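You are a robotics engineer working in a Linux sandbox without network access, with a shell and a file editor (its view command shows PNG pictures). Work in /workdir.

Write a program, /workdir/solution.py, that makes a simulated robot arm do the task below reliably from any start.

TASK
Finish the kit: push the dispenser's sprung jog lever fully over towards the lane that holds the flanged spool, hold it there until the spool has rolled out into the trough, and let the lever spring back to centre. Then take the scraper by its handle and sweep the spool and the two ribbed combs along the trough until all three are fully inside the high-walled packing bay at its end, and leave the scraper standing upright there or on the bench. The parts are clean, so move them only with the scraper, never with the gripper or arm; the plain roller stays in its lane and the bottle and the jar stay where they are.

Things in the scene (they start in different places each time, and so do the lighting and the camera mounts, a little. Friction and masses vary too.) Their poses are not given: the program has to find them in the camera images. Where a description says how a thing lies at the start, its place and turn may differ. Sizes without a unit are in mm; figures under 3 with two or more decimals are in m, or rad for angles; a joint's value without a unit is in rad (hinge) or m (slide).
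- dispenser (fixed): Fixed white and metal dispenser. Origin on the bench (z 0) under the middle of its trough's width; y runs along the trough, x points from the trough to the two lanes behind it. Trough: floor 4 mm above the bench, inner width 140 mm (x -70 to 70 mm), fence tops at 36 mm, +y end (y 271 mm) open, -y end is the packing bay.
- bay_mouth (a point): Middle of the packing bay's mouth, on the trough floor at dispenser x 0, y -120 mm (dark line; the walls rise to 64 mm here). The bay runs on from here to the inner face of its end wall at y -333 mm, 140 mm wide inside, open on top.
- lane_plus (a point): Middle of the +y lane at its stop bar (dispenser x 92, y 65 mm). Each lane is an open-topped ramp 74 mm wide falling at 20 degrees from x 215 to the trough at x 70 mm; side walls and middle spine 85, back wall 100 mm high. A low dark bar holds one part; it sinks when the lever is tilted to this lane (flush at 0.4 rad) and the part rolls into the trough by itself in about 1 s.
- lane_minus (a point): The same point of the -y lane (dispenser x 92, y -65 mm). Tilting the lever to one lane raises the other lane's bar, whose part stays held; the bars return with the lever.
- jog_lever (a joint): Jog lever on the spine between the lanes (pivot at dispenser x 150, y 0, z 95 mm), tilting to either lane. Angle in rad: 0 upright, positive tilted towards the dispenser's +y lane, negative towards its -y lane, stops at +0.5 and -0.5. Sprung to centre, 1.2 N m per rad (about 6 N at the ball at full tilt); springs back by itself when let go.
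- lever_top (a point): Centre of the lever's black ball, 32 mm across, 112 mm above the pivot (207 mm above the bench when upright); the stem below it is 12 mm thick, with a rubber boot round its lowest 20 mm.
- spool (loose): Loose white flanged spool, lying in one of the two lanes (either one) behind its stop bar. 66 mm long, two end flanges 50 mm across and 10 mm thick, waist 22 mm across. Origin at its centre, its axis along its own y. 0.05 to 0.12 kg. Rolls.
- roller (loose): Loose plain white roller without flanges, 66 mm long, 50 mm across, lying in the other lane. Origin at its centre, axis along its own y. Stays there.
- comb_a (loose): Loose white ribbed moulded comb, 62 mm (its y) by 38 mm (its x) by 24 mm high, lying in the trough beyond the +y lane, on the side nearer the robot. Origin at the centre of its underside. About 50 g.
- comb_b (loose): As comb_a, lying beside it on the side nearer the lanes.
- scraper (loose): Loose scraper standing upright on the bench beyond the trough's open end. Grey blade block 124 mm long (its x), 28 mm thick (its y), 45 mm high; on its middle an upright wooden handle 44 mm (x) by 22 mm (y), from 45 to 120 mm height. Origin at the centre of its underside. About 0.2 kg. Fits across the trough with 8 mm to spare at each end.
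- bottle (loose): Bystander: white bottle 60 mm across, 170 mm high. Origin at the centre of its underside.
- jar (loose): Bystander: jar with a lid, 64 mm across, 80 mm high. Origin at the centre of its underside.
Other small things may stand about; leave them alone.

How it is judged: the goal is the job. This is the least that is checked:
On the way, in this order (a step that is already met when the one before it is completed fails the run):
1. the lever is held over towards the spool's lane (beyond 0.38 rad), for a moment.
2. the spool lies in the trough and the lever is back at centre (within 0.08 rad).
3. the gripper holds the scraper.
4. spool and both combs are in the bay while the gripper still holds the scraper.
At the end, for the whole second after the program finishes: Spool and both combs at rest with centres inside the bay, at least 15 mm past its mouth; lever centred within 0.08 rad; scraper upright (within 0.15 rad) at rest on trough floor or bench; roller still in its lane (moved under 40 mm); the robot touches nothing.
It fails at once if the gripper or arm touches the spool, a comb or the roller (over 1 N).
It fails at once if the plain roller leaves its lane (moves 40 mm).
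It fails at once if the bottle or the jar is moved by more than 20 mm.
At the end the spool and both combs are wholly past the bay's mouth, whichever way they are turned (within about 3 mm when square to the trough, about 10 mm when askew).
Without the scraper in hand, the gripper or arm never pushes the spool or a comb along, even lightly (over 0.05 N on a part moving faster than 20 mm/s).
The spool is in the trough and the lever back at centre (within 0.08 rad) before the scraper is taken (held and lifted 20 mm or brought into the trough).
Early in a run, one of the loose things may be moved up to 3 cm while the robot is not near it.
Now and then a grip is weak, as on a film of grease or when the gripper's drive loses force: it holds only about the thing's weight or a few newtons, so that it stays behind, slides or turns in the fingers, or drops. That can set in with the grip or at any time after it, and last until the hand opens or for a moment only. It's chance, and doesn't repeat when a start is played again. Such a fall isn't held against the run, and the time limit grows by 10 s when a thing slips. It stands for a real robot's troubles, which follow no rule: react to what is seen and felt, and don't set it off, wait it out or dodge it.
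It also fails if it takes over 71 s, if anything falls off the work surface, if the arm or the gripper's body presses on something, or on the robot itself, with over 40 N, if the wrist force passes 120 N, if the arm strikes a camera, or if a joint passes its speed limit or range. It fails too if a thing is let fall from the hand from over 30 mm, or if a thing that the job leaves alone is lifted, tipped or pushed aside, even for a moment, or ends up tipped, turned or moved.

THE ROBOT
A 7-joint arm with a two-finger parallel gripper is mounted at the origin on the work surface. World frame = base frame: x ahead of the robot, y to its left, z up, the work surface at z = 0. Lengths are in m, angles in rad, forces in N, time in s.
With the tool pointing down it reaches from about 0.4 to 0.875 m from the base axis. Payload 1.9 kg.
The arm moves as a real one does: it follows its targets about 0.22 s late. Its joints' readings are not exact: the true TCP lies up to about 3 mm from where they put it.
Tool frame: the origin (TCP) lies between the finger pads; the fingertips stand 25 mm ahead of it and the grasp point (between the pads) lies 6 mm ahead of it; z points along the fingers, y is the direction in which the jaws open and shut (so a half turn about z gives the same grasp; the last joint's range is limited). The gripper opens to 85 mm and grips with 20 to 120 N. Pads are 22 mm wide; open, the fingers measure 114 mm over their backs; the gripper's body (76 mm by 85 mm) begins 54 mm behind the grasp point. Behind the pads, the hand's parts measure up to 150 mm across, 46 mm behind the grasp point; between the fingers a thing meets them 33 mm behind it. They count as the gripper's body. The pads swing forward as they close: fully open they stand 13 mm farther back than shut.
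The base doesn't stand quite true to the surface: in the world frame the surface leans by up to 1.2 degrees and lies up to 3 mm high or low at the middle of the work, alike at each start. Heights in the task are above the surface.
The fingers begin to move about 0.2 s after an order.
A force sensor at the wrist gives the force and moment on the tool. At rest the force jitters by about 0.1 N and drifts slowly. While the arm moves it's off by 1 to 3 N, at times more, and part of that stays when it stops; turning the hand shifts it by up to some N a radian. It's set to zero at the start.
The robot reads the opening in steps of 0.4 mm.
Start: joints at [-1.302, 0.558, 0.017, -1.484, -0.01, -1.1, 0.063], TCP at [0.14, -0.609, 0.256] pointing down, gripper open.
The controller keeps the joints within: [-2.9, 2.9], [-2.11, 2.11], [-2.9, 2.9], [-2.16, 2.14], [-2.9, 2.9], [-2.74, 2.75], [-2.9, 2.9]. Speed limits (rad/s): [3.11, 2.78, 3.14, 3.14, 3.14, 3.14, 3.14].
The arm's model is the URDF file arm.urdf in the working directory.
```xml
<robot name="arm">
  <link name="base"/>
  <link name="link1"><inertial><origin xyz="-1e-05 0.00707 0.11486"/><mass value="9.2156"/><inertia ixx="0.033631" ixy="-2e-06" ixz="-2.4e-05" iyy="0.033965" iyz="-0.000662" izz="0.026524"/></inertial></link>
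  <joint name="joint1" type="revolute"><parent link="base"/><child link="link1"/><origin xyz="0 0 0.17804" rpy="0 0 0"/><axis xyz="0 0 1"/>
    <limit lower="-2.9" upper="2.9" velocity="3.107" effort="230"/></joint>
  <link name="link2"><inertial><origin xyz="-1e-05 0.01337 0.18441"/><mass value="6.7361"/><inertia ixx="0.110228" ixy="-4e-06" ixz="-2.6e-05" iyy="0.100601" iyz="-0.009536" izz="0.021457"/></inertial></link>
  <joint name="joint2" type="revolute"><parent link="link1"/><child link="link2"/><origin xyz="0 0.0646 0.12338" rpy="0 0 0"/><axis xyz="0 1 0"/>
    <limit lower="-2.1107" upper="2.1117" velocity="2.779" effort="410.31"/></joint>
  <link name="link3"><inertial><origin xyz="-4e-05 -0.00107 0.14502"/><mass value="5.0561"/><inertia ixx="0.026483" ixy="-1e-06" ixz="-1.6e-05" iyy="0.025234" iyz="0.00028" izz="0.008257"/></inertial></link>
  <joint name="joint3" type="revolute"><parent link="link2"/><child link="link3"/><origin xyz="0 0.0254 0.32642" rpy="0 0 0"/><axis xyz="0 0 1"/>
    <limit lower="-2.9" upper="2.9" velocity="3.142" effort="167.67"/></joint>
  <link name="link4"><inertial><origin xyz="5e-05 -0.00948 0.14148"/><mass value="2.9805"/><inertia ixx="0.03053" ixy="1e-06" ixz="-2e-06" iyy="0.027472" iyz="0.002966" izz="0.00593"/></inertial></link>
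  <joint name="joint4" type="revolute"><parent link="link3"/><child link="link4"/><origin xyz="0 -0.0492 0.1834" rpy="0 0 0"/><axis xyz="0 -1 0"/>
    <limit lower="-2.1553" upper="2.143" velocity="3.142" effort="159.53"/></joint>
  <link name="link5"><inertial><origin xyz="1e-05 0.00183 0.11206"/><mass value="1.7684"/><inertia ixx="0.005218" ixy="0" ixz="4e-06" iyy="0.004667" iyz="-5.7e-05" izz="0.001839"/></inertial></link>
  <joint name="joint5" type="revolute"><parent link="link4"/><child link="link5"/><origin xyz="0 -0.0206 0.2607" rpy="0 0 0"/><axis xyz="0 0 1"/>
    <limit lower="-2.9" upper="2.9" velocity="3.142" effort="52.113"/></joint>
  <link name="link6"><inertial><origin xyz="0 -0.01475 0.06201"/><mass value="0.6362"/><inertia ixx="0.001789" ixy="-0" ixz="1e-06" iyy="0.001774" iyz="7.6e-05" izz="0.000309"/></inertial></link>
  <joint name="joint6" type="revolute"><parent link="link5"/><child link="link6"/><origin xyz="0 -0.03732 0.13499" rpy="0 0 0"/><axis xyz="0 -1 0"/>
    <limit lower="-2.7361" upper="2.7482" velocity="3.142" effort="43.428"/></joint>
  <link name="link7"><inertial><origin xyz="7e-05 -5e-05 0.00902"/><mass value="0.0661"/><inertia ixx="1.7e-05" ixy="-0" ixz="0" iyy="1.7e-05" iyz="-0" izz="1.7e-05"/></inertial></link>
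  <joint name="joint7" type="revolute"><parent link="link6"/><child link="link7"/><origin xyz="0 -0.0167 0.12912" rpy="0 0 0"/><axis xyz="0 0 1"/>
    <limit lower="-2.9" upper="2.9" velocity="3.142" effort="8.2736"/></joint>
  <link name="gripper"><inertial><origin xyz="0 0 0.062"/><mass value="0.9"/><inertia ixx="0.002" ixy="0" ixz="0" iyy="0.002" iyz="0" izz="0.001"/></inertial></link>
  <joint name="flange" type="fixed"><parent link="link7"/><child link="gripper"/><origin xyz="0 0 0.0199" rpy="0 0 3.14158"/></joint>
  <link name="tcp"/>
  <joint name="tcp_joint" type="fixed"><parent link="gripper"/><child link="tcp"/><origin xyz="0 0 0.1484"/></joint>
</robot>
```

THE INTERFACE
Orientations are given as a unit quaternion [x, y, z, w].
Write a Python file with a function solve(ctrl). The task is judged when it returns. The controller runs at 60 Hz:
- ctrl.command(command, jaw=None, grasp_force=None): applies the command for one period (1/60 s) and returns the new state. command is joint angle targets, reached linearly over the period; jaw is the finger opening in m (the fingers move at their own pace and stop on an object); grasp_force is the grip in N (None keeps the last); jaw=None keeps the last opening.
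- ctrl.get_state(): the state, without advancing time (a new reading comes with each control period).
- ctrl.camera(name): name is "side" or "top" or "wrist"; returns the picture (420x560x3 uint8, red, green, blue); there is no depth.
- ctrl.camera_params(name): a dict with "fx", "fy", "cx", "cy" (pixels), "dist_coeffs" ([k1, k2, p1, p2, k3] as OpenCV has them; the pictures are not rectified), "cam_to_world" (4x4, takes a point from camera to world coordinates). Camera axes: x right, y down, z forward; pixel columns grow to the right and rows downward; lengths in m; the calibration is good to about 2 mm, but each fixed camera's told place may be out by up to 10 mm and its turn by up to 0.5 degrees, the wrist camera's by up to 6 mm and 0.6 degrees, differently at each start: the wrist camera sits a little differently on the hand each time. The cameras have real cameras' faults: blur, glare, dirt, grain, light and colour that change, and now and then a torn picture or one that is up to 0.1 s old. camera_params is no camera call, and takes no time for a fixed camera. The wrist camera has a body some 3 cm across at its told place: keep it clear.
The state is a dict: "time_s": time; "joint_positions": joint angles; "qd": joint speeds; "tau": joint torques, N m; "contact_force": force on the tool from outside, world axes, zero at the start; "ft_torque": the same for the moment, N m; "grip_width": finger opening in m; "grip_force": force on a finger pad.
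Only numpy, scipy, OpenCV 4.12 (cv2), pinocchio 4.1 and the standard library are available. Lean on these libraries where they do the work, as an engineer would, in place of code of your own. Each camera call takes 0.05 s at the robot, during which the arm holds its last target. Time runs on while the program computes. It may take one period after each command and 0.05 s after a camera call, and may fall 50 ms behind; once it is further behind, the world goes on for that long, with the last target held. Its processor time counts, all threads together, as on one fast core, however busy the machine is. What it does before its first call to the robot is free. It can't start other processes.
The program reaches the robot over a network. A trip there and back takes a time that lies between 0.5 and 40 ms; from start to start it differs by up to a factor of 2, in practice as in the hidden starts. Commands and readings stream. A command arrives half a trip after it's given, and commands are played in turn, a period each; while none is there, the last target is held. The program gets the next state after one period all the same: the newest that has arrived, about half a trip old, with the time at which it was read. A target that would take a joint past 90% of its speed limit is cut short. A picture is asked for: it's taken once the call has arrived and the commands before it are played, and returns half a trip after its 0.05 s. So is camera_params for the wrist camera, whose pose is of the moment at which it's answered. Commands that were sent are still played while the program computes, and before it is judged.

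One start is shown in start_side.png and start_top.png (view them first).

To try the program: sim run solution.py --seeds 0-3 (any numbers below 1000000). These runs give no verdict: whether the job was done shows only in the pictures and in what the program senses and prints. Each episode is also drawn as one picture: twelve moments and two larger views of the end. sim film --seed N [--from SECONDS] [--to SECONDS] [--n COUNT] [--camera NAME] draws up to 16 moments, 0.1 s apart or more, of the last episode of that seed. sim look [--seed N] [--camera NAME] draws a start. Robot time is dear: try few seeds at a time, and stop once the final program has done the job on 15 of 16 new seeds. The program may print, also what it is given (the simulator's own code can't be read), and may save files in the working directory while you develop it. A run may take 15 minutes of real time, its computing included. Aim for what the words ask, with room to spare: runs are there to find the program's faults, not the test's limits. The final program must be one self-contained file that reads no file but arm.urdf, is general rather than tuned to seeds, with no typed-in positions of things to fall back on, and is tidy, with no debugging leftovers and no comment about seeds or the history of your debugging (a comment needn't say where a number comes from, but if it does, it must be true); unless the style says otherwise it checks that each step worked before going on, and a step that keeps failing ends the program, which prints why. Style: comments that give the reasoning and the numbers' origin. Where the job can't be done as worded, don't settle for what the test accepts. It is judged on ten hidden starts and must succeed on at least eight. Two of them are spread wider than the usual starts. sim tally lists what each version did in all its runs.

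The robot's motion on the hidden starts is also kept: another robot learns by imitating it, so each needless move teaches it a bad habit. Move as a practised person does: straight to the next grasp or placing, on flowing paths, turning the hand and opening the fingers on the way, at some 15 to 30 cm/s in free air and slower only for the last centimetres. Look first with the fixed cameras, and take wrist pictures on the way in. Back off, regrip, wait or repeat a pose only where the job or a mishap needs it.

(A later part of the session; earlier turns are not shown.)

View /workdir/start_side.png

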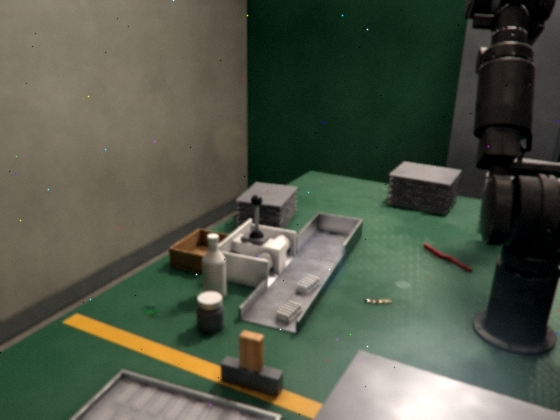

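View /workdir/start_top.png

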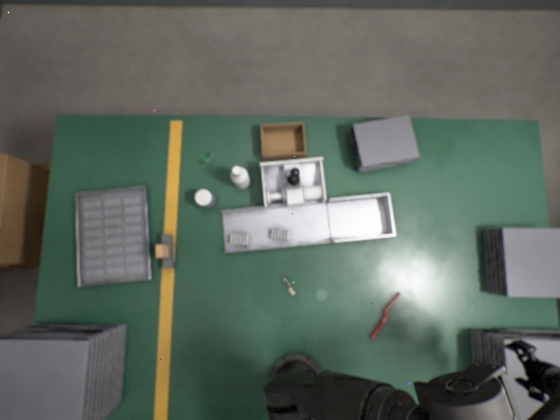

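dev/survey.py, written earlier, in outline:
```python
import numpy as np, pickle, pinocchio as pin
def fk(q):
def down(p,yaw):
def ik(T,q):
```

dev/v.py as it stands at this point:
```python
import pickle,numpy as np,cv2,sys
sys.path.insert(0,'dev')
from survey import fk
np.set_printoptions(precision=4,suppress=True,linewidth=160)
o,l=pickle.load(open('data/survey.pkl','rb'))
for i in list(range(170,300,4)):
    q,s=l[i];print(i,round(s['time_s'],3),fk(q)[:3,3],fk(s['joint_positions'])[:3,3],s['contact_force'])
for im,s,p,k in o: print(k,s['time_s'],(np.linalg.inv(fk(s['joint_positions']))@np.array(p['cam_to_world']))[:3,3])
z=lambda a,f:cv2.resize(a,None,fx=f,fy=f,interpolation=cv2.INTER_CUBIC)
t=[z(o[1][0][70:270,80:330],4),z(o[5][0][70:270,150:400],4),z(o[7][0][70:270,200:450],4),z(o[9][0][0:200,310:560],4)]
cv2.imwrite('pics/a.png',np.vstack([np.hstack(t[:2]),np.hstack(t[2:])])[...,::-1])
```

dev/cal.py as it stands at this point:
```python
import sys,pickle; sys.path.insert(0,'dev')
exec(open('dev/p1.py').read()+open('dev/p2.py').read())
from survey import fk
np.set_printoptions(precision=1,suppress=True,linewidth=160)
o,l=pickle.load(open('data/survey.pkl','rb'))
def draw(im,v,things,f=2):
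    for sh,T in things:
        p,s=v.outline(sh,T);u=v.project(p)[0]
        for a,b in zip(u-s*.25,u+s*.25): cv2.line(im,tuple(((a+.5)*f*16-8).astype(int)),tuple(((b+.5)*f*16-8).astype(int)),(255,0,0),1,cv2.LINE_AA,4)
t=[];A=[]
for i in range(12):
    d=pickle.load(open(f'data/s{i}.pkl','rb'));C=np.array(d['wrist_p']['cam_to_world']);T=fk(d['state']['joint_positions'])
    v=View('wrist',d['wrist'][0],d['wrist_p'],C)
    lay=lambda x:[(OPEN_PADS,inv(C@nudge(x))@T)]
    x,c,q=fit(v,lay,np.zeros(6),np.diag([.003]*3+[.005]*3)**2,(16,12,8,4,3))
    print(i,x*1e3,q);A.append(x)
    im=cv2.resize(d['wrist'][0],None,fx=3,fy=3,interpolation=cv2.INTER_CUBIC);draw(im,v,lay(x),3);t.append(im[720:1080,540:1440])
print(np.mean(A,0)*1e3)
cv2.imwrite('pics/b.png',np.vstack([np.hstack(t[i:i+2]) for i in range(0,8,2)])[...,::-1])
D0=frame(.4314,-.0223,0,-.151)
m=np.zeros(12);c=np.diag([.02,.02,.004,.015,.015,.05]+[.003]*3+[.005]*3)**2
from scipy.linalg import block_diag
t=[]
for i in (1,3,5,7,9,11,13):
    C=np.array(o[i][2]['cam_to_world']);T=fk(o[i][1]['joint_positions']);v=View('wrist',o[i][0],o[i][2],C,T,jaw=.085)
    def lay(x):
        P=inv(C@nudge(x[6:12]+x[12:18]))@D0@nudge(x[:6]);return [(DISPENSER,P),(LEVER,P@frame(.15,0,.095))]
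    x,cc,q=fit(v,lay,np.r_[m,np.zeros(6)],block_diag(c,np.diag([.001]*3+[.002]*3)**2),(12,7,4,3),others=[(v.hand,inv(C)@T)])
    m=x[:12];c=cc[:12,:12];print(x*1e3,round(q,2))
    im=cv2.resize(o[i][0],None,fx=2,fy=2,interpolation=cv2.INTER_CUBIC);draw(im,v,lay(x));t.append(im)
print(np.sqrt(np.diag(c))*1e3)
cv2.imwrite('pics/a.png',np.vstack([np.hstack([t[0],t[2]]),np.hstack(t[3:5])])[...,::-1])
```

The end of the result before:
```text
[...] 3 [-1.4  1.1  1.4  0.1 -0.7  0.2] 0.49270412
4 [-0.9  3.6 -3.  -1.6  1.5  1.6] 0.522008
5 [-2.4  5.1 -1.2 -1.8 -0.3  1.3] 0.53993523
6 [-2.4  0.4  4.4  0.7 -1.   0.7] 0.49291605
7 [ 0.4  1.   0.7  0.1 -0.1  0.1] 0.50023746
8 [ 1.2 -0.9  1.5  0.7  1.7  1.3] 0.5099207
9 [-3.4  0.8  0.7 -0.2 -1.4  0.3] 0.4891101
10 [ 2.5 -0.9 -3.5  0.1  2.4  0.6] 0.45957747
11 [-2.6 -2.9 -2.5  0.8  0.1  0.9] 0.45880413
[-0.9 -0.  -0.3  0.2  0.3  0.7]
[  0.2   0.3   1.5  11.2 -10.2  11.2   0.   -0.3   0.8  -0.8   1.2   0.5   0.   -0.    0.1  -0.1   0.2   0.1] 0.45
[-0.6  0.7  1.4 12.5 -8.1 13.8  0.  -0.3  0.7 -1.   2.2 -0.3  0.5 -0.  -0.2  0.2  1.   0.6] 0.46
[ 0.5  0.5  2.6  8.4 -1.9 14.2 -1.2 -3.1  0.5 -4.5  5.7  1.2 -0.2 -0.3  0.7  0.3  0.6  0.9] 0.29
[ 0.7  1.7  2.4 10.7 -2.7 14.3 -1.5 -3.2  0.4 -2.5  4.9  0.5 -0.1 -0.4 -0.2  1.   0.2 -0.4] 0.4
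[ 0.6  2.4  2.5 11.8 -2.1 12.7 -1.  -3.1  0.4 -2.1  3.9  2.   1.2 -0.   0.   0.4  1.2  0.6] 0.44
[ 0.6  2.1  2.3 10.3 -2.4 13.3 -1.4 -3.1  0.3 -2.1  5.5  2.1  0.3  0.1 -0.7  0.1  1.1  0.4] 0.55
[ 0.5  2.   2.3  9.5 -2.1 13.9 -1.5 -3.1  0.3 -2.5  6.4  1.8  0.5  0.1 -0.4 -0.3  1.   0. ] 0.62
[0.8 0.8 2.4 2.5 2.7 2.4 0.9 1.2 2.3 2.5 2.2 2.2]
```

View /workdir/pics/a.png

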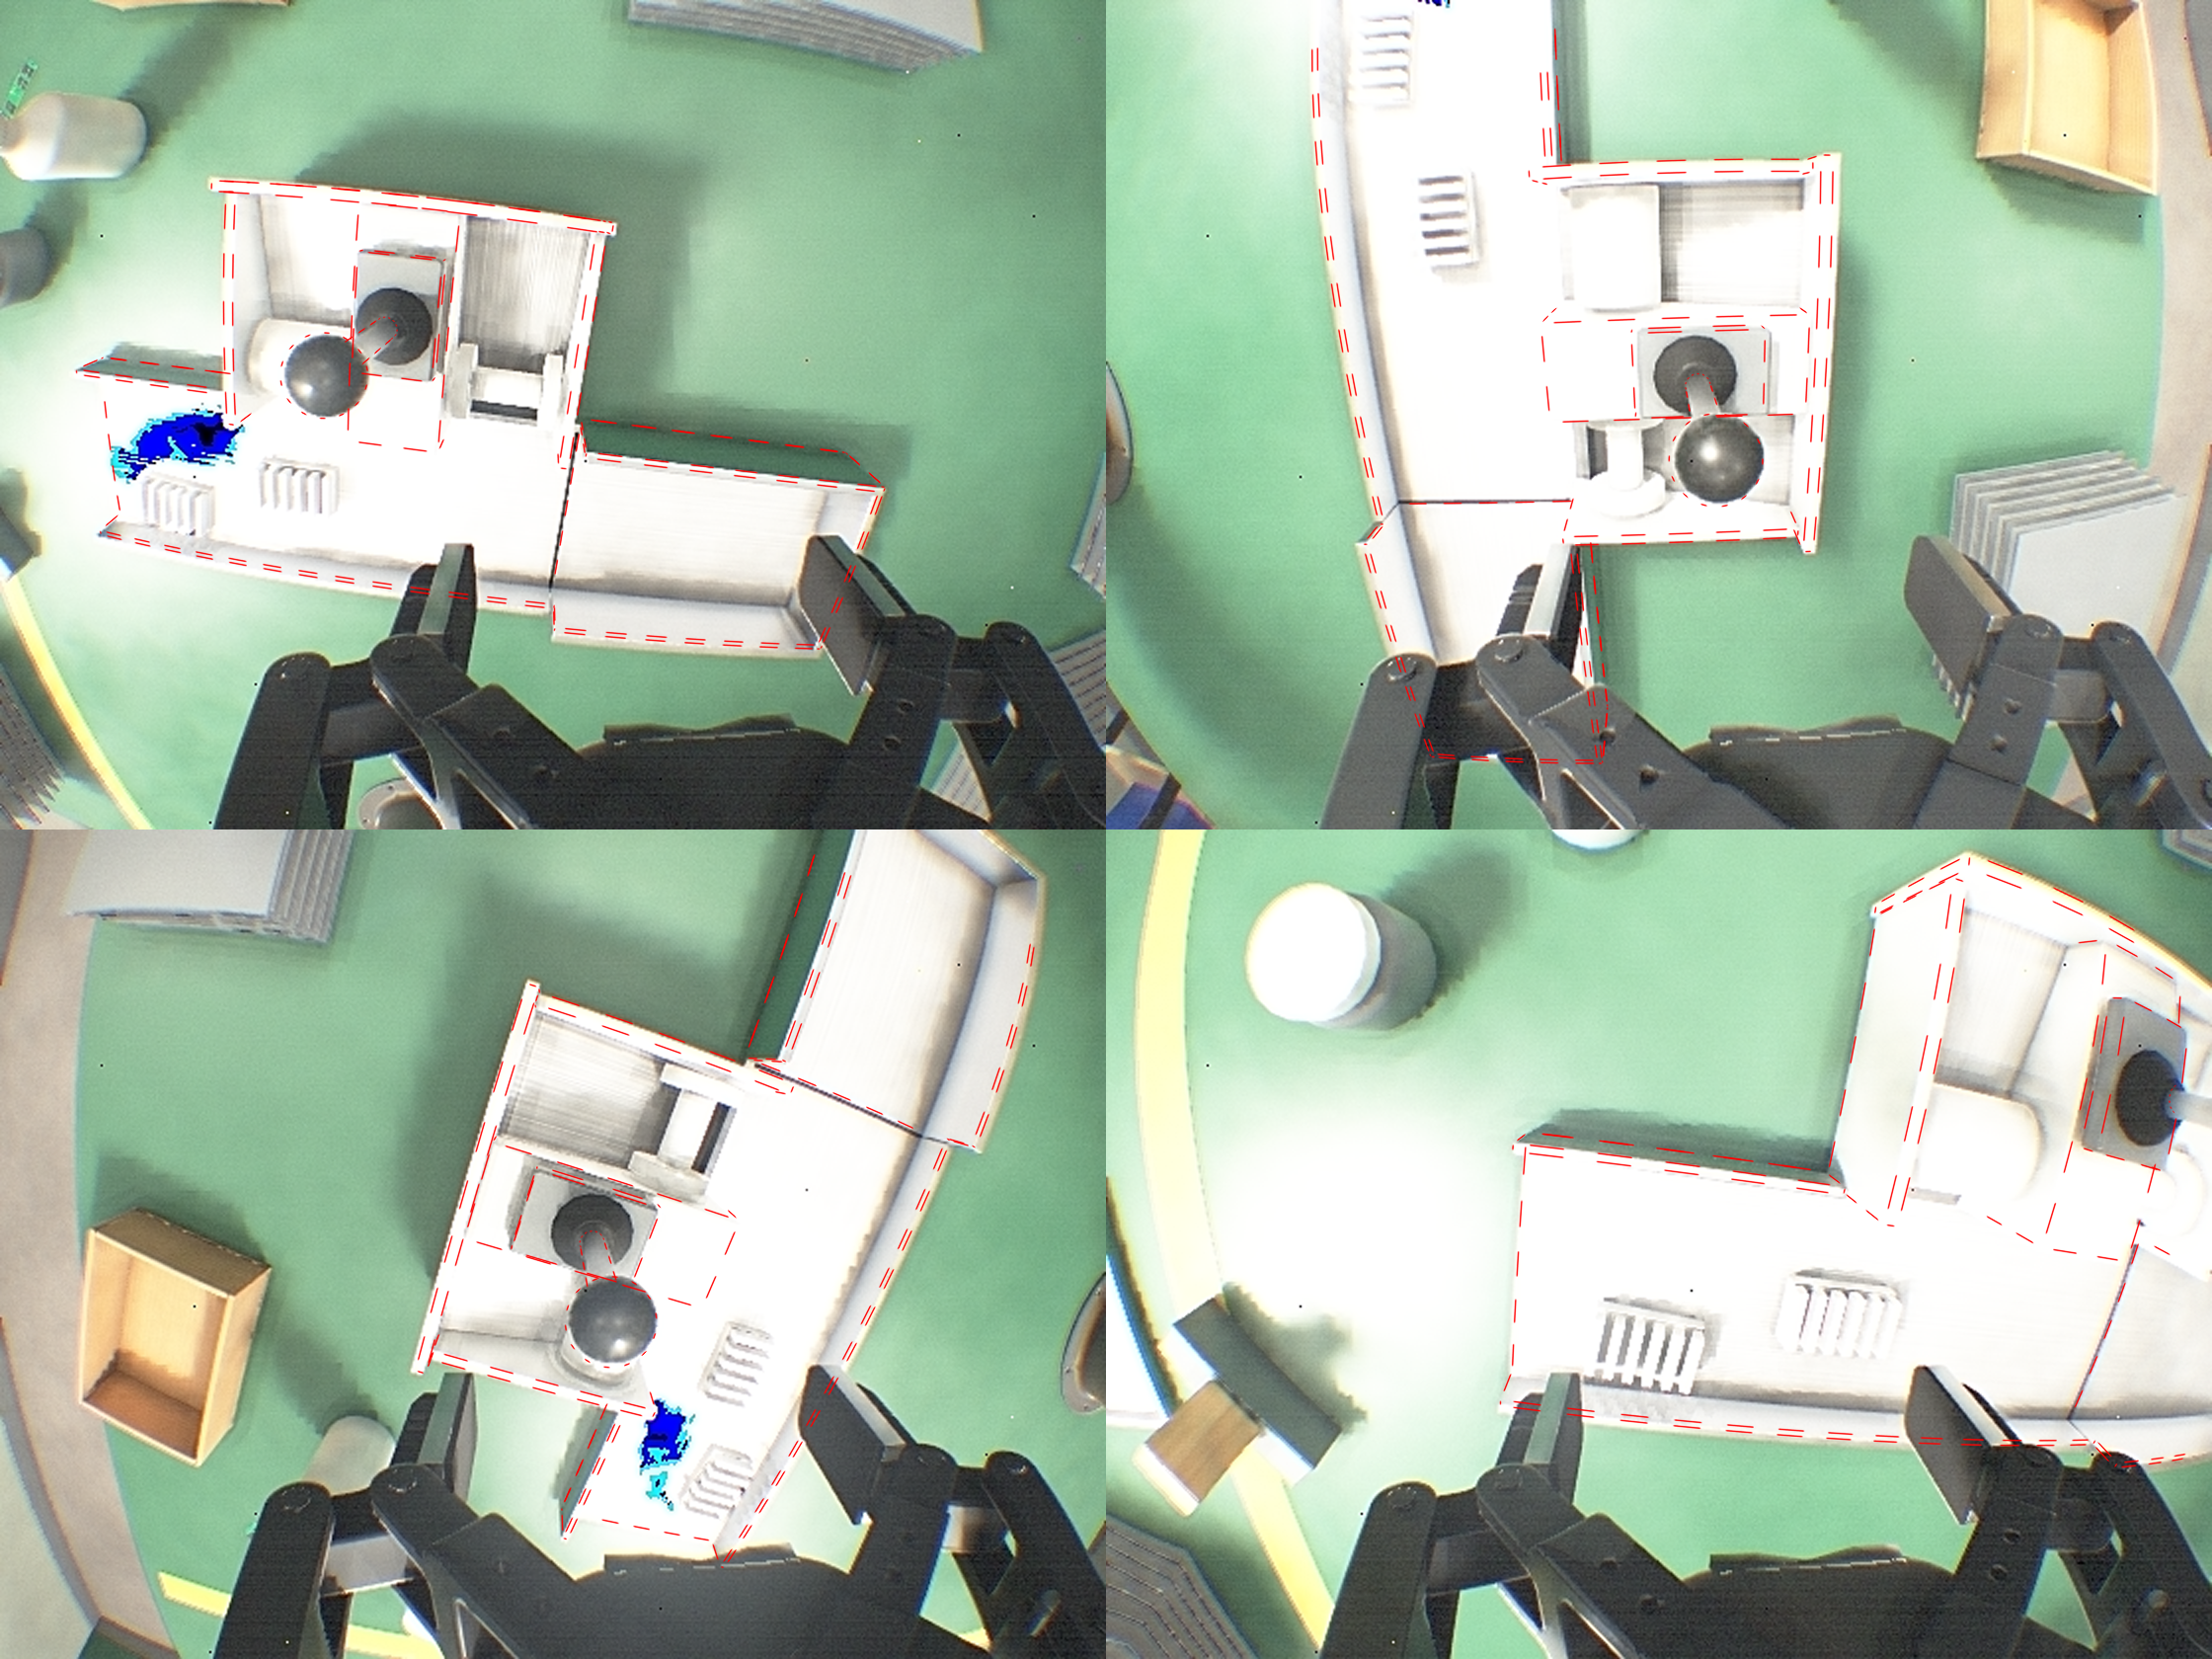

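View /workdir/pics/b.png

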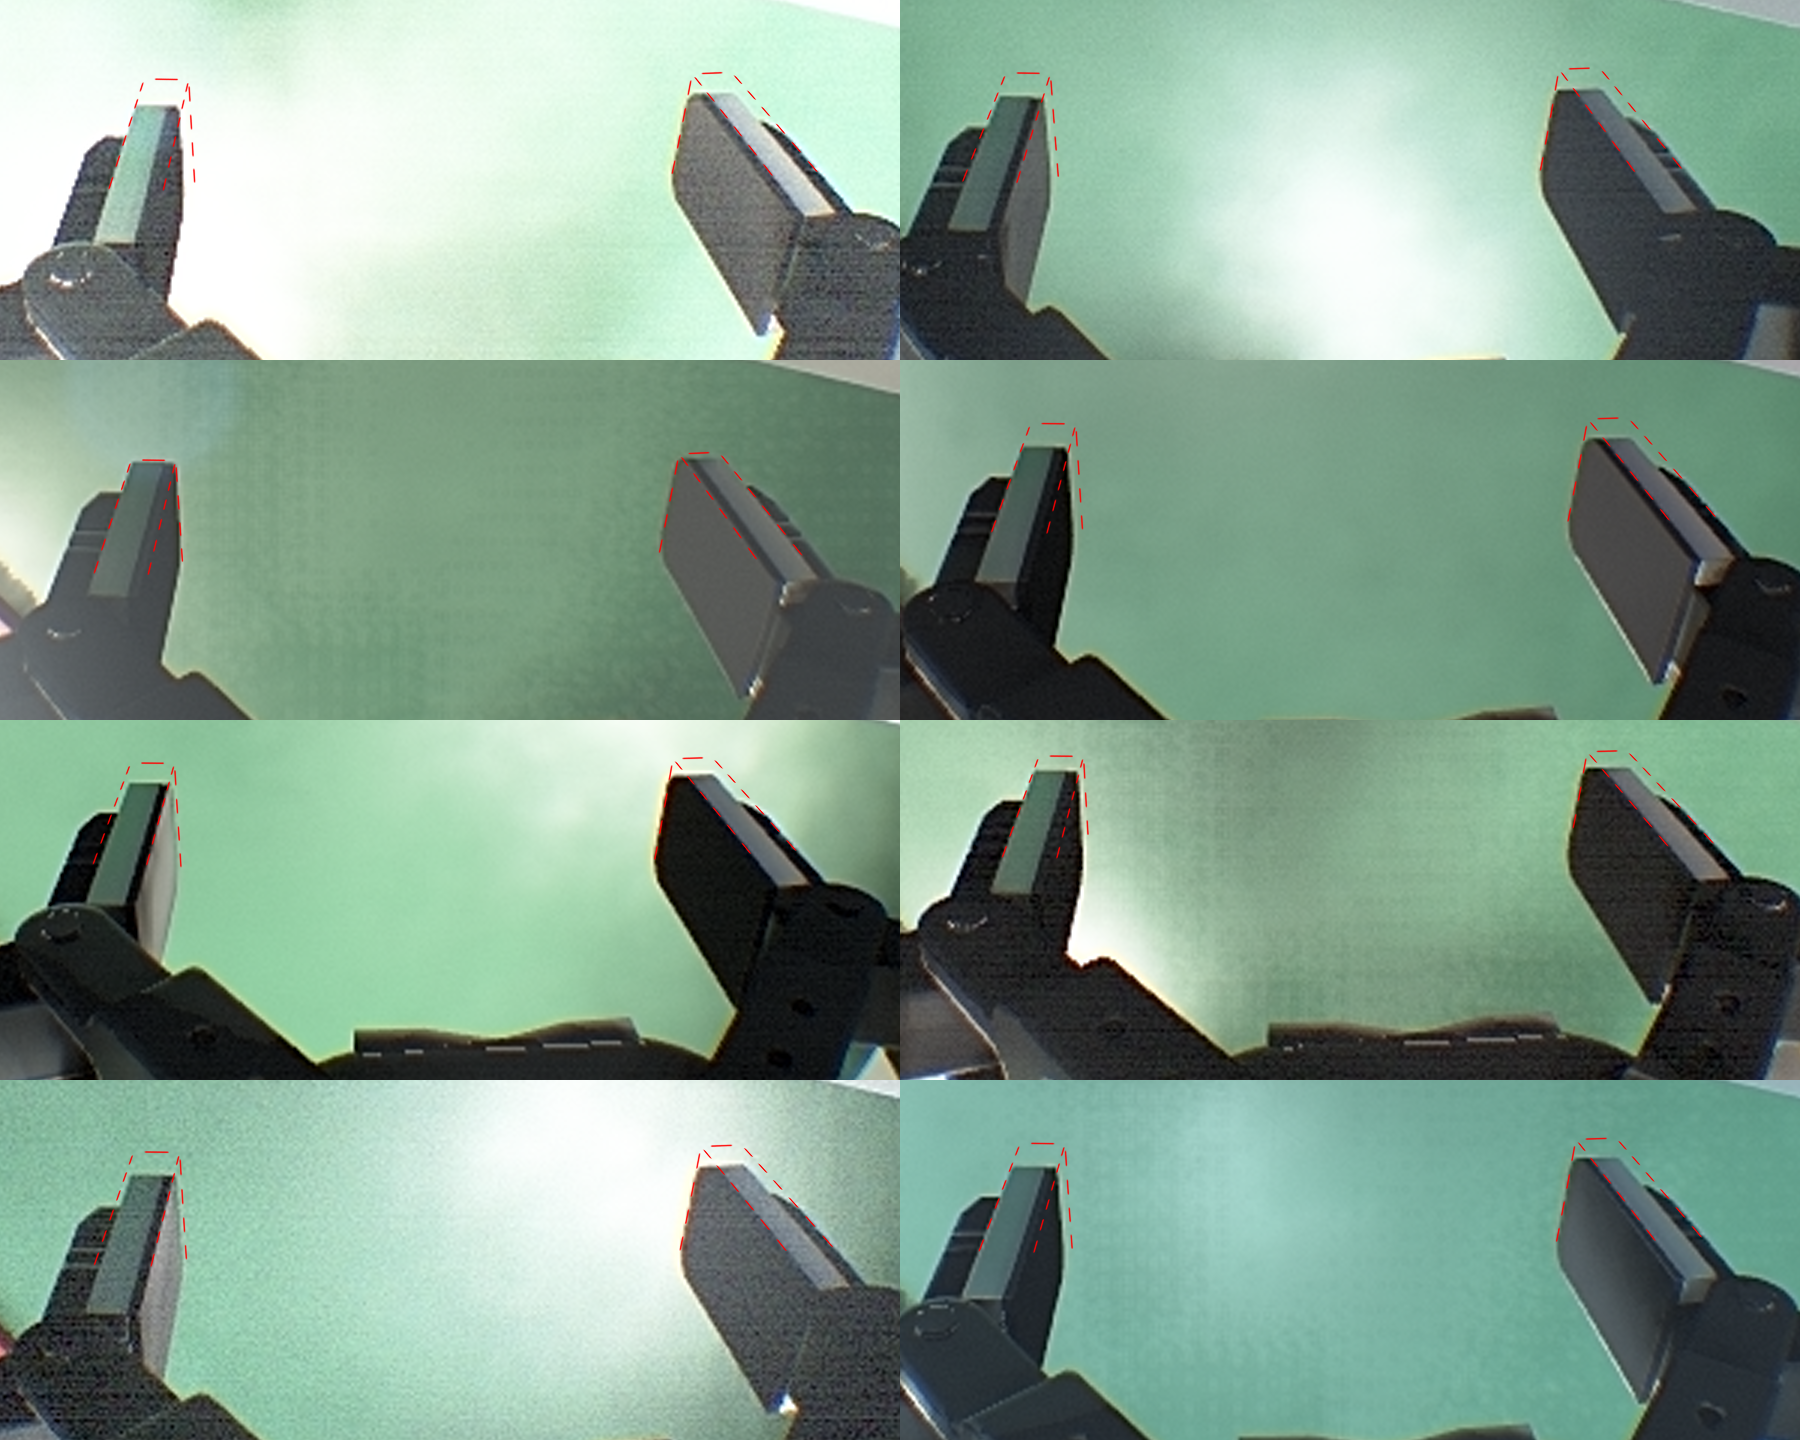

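```bash
cd /workdir; cat > dev/common.py <<'E'
import sys,pickle; sys.path.insert(0,'dev')
from survey import fk
np.set_printoptions(precision=1,suppress=True,linewidth=170)
def draw(im,v,things,f=2,col=(255,0,0),k=.25):
    for sh,T in things:
        p,s=v.outline(sh,T);u=v.project(p)[0]
        for a,b in zip(u-s*k,u+s*k): cv2.line(im,tuple(((a+.5)*f*16-8).astype(int)),tuple(((b+.5)*f*16-8).astype(int)),col,1,cv2.LINE_AA,4)
def zoom(a,f): return cv2.resize(np.clip(a,0,255).astype(np.uint8),None,fx=f,fy=f,interpolation=cv2.INTER_CUBIC)
def mont(t,n,name='a'):
    t=list(t)+[t[0]*0]*(-len(t)%n);cv2.imwrite(f'pics/{name}.png',np.vstack([np.hstack(t[i:i+n]) for i in range(0,len(t),n)])[...,::-1])
E
cat > dev/v.py <<'E'
exec(open('dev/p1.py').read()+open('dev/p2.py').read()+open('dev/common.py').read())
o,l=pickle.load(open('data/survey.pkl','rb'))
im=np.mean([x[0] for x in o[:11]],0);z=zoom(im,4)
for u in range(100,560,20): cv2.line(z,(u*4+2,1000),(u*4+2,1680),(255,0,255),1);cv2.putText(z,str(u),(u*4-15,1020),0,.5,(0,0,0))
for u in range(260,420,20): cv2.line(z,(0,u*4+2),(2240,u*4+2),(255,0,255),1);cv2.putText(z,str(u),(385,u*4),0,.5,(0,0,0))
C=np.array(o[1][2]['cam_to_world']);T=fk(o[1][1]['joint_positions']);v=View('w',o[1][0],o[1][2],C)
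draw(z,v,[(Shape(3,boxes=[(-11, 11, 42.6, 50, -25, 12), (-11, 11, -50, -42.6, -25, 12)]),inv(C@nudge(np.array([-1.5,-3.1,.3,-2.5,6.4,1.8])*MM))@T)],4)
mont([z[1000:,380:]],1)
E
python dev/v.py
```

View /workdir/pics/a.png

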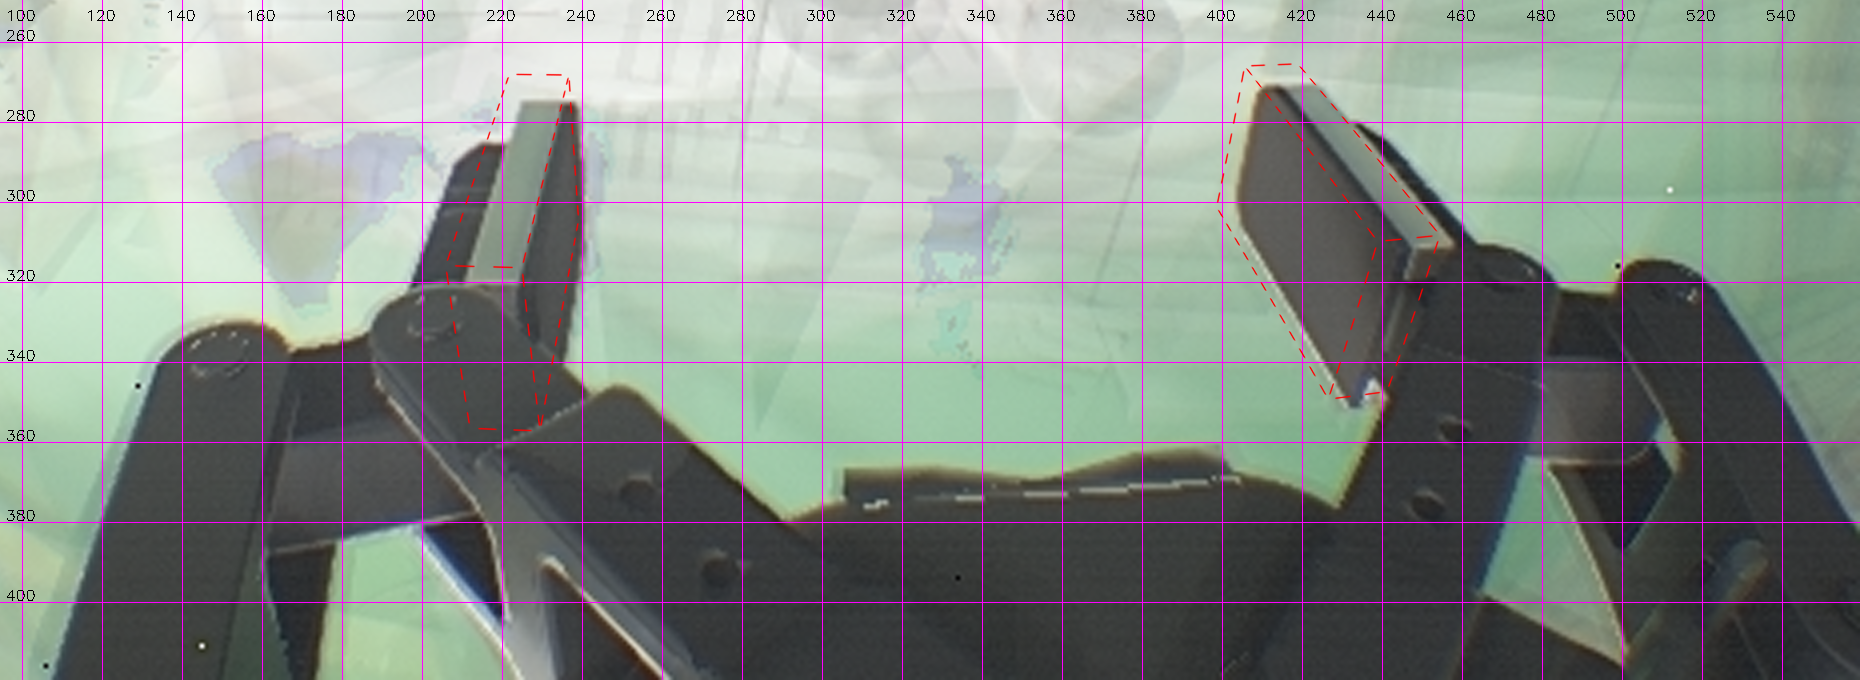

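```bash
cd /workdir; cat > dev/v.py <<'E'
exec(open('dev/p1.py').read()+open('dev/p2.py').read()+open('dev/common.py').read())
from scipy.linalg import block_diag
o,l=pickle.load(open('data/survey.pkl','rb'))
p=o[0][2];K=np.array([[p['fx'],0,p['cx']],[0,p['fy'],p['cy']],[0,0,1]]);dc=np.array(p['dist_coeffs'])
C=np.array(o[1][2]['cam_to_world']);T=fk(o[1][1]['joint_positions']);MT=inv(T)@C
tr=[(524,101,11,572,101,11),(578,112,9,582,215,-9),(580,240,-11,568,335,-11),(158,366,13,85,585,13),(297,349,7,360,339,7),(452,172,7,414,280,7),
(1265,85,11,1310,84,11),(1256,98,9,1238,195,-9),(1243,225,-11,1320,360,-11),(1565,290,7,1612,294,7),(1718,285,13,1830,470,13)]
def back(X,Y,x,M):
    n=cv2.undistortPointsIter(np.array([[[(X+378)/4,(Y+998)/4]]]),K,dc,None,None,(3,50,1e-9))[0,0];d=M[:3,:3]@np.r_[n,1];return (M[:3,3]+d*(x*MM-M[0,3])/d[0])/MM
x0=np.array([-1.5,-3.1,.3,-2.5,6.4,1.8])*MM
for it in range(2):
  M=MT@nudge(x0);L=[(back(*a[:3],M),back(*a[3:],M)) for a in tr];H=Shape(4,lines=L)
  A=[];t=[]
  for i in range(12):
    d=pickle.load(open(f'data/s{i}.pkl','rb'));v=View('wrist',d['wrist'][0],d['wrist_p'],C)
    lay=lambda x:[(H,inv(MT@nudge(x)))]
    sh=grid(around(0,.008,.001),around(0,.008,.001),around(0,.006,.002));a=v.agreement(*v.outline(H,inv(MT)),sh,1)
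    x,c,q=fit(v,lay,np.zeros(6),np.diag([.003]*3+[.005]*3)**2,(4,3),start=np.r_[-sh[a.argmax()],0,0,0])
    print(i,x*1e3,q,a.max());A.append(x);im=zoom(d['wrist'][0],2);draw(im,v,lay(x));t.append(im[480:,200:])
  print('mean',np.mean(A,0)*1e3,np.std(A,0)*1e3);print([tuple(tuple(np.round(e,1).tolist()) for e in a) for a in L]);x0=x0-np.mean(A,0)*.6
mont(t,2)
# wall dims
D0=frame(.4314,-.0223,0,-.151)
def model(t=4,fz=36,sw=108,bx0=212,bx1=218,by=109,p0=118,p1=186,py=23,pz=97,ly=-120):
    return Shape(20,boxes=[(-70-t,70+t,-333-t,271,0,4),(-70-t,-70,-120,271,0,fz),(70,70+t,sw,271,0,fz),(-70-t,-70,-333-t,-120,0,64),(70,70+t,-333-t,-120,0,64),(-70-t,70+t,-333-t,-333,0,64),(70,bx0,102,sw,0,85),(70,bx0,-sw,-102,0,85),(70,bx0,-28,28,0,85),(bx0,bx1,-by,by,0,100),(p0,p1,-py,py,85,pz)],blinds=[(75,140,-103,103,0,66),(140,213,-103,103,0,60)],lines=[((-70,ly,4),(70,ly,4))])
P=dict(t=6,fz=36,sw=108,bx0=212,bx1=218,by=109,p0=118,p1=186,py=23,pz=97,ly=-120)
V=[View('wrist',o[i][0],o[i][2],np.array(o[i][2]['cam_to_world']),fk(o[i][1]['joint_positions']),jaw=.085) for i in (1,3,5,7,9,11,13)]
for it in range(3):
    m=np.r_[.0005,.002,.002,.01,0,.013,x0];c=np.diag([.02,.02,.004,.015,.015,.05]+[.003]*3+[.005]*3)**2;PO=[];S=model(**P)
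    for v in V:
        def lay(x):
            Q=inv(v.told@nudge(x[6:12]+x[12:18]))@D0@nudge(x[:6]);return [(S,Q),(LEVER,Q@frame(.15,0,.095))]
        x,cc,q=fit(v,lay,np.r_[m,np.zeros(6)],block_diag(c,np.diag([.0015]*3+[.003]*3)**2),(6,4,3),others=[(v.hand,inv(MT))]);m=x[:12];c=cc[:12,:12];PO.append(lay(x)[0][1]);print(round(q,2),end=' ')
    print(m*1e3)
    for k in P:
        vals=P[k]+np.arange(-3,4);sc=[]
        for val in vals:
            S=model(**{**P,k:val});s=0
            for v,Q in zip(V,PO):
                pt,sp=v.outline(S,Q,[(v.hand,inv(MT))]);u=v.project(pt)[0];n=unit(sp)[:,::-1]*[1,-1]*.5
                s+=(np.sqrt(np.linalg.norm(sample(v.image,(u+n)[None])-sample(v.image,(u-n)[None]),axis=2)[0])*np.linalg.norm(sp,axis=1)).sum()
            sc.append(s)
        if k not in('fz',):P[k]=int(vals[np.argmax(sc)])
    print(P)
E
python dev/v.py
```

```text
0 [-0.5 -2.7 -0.9  0.2 -1.2 -0.2] 0.9245371 0.8952933078057083
1 [ 5.2 -1.4 -1.2  1.7 -0.5 -4.3] 0.89148164 0.8445816376823173
2 [ 1.1 -3.5 -2.8 -0.7 -4.2 -7.2] 0.68018115 0.7216378672646564
3 [ 1.4  0.5  0.9 -0.4 -3.3 -3.6] 0.9077983 0.870247558873927
4 [ 1.3  2.8 -4.8 -2.  -0.  -0.4] 0.78350043 0.8385778366384768
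5 [ 0.5  4.9 -2.6 -2.8 -4.9 -7.3] 0.8934597 0.8329288845284125
6 [-0.1 -0.6  2.9  0.7 -2.3 -1.6] 0.77603096 0.7399316142373218
7 [ 3.1  0.6  0.  -0.3 -3.1 -5. ] 0.8583266 0.8717543912788024
8 [ 3.9 -1.1 -0.3 -0.1 -4.3 -9.3] 0.6733098 0.7471398924937359
9 [-0.5  0.1 -0.1 -1.8 -5.4 -6.3] 0.85838616 0.7778841499343809
10 [ 4.9 -1.7 -5.2  0.1 -0.1 -3.3] 0.9366186 0.892959107867797
11 [ 0.3 -3.3 -3.8 -0.3 -5.  -7.1] 0.8265946 0.8335330028904213
mean [ 1.7 -0.4 -1.5 -0.5 -2.9 -4.6] [2.  2.4 2.3 1.2 1.9 2.8]
[((11.0, -47.2, 5.7), (11.0, -41.5, 5.9)), ((9.0, -41.0, 6.6), (-9.0, -41.9, 10.4)), ((-11.0, -41.9, 7.8), (-11.0, -41.4, -10.0)), ((13.0, -71.4, -43.2), (13.0, -68.1, -66.8)), ((7.0, -62.9, -33.3), (7.0, -57.3, -31.5)), ((7.0, -54.3, -3.5), (7.0, -54.2, -22.5)), ((11.0, 43.3, 7.1), (11.0, 49.4, 6.9)), ((9.0, 42.6, 7.4), (-9.0, 45.2, 11.7)), ((-11.0, 44.7, 7.7), (-11.0, 44.3, -18.7)), ((7.0, 63.3, -31.8), (7.0, 68.6, -33.7)), ((13.0, 75.2, -42.2), (13.0, 71.3, -72.9))]
0 [-1.5 -2.4 -0.1  0.4 -0.2  1.6] 0.925672 0.8738502880660166
1 [ 4.2 -1.  -0.5  2.2 -0.  -2.6] 0.913117 0.8557364746717644
2 [ 0.2 -3.2 -2.2 -0.5 -4.4 -6. ] 0.72106487 0.7701680817103153
3 [ 0.4  0.9  1.7 -0.3 -2.5 -2.2] 0.9109185 0.8748174249142453
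4 [ 0.4  3.1 -4.  -1.6  0.6  1.8] 0.78831553 0.8470622851196826
5 [-0.4  5.1 -1.7 -2.7 -4.5 -5.2] 0.9139583 0.8385829850583358
6 [-1.1 -0.1  3.4  1.3 -2.4 -1.1] 0.8306713 0.7195224824310349
7 [ 2.1  0.9  0.7 -0.3 -2.5 -3.5] 0.85955334 0.8332346484159157
8 [ 3.  -0.8  0.3  0.1 -4.7 -8.2] 0.8147211 0.7902333058698495
9 [-1.4  0.4  0.6 -1.6 -5.2 -4.6] 0.8846724 0.7762084575741797
10 [ 3.8 -1.3 -4.4  0.7  0.7 -1.7] 0.93593854 0.8933907506684287
11 [-0.6 -3.  -3.  -0.  -4.8 -5.2] 0.84665734 0.8564907182869874
mean [ 0.7 -0.1 -0.8 -0.2 -2.5 -3.1] [1.9 2.3 2.2 1.3 2.2 2.9]
[((11.0, -47.9, 5.8), (11.0, -42.2, 5.9)), ((9.0, -41.7, 6.7), (-9.0, -42.7, 10.6)), ((-11.0, -42.8, 8.0), (-11.0, -42.2, -9.7)), ((13.0, -72.1, -42.7), (13.0, -68.9, -66.2)), ((7.0, -63.7, -32.9), (7.0, -58.1, -31.1)), ((7.0, -55.0, -3.2), (7.0, -55.0, -22.2)), ((11.0, 41.9, 6.7), (11.0, 47.9, 6.4)), ((9.0, 41.2, 6.9), (-9.0, 43.9, 11.5)), ((-11.0, 43.4, 7.5), (-11.0, 42.8, -18.7)), ((7.0, 61.6, -31.9), (7.0, 66.8, -33.9)), ((13.0, 73.2, -42.4), (13.0, 69.3, -72.8))]
0.39 0.43 0.37 0.4 0.41 0.69 0.64 [-0.1  2.6  2.2 10.8  4.9 13.4 -2.7 -3.2  1.6  0.1  9.3  2.2]
{'t': 5, 'fz': 36, 'sw': 108, 'bx0': 213, 'bx1': 219, 'by': 111, 'p0': 119, 'p1': 186, 'py': 22, 'pz': 98, 'ly': -120}
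0.43 0.48 0.39 0.51 0.47 0.62 0.64 [-0.5  3.1  2.4  7.6  5.5 10.5 -2.6 -4.4  1.4 -3.2  8.5  2.8]
{'t': 5, 'fz': 36, 'sw': 108, 'bx0': 216, 'bx1': 220, 'by': 111, 'p0': 120, 'p1': 187, 'py': 22, 'pz': 98, 'ly': -120}
0.41 0.43 0.39 0.39 0.44 0.62 0.62 [ 0.1  3.   1.7 13.  -1.2 12.4 -3.2 -3.6  1.2 -2.7 10.6  0.8]
{'t': 5, 'fz': 36, 'sw': 108, 'bx0': 219, 'bx1': 220, 'by': 112, 'p0': 120, 'p1': 190, 'py': 22, 'pz': 99, 'ly': -117}
```

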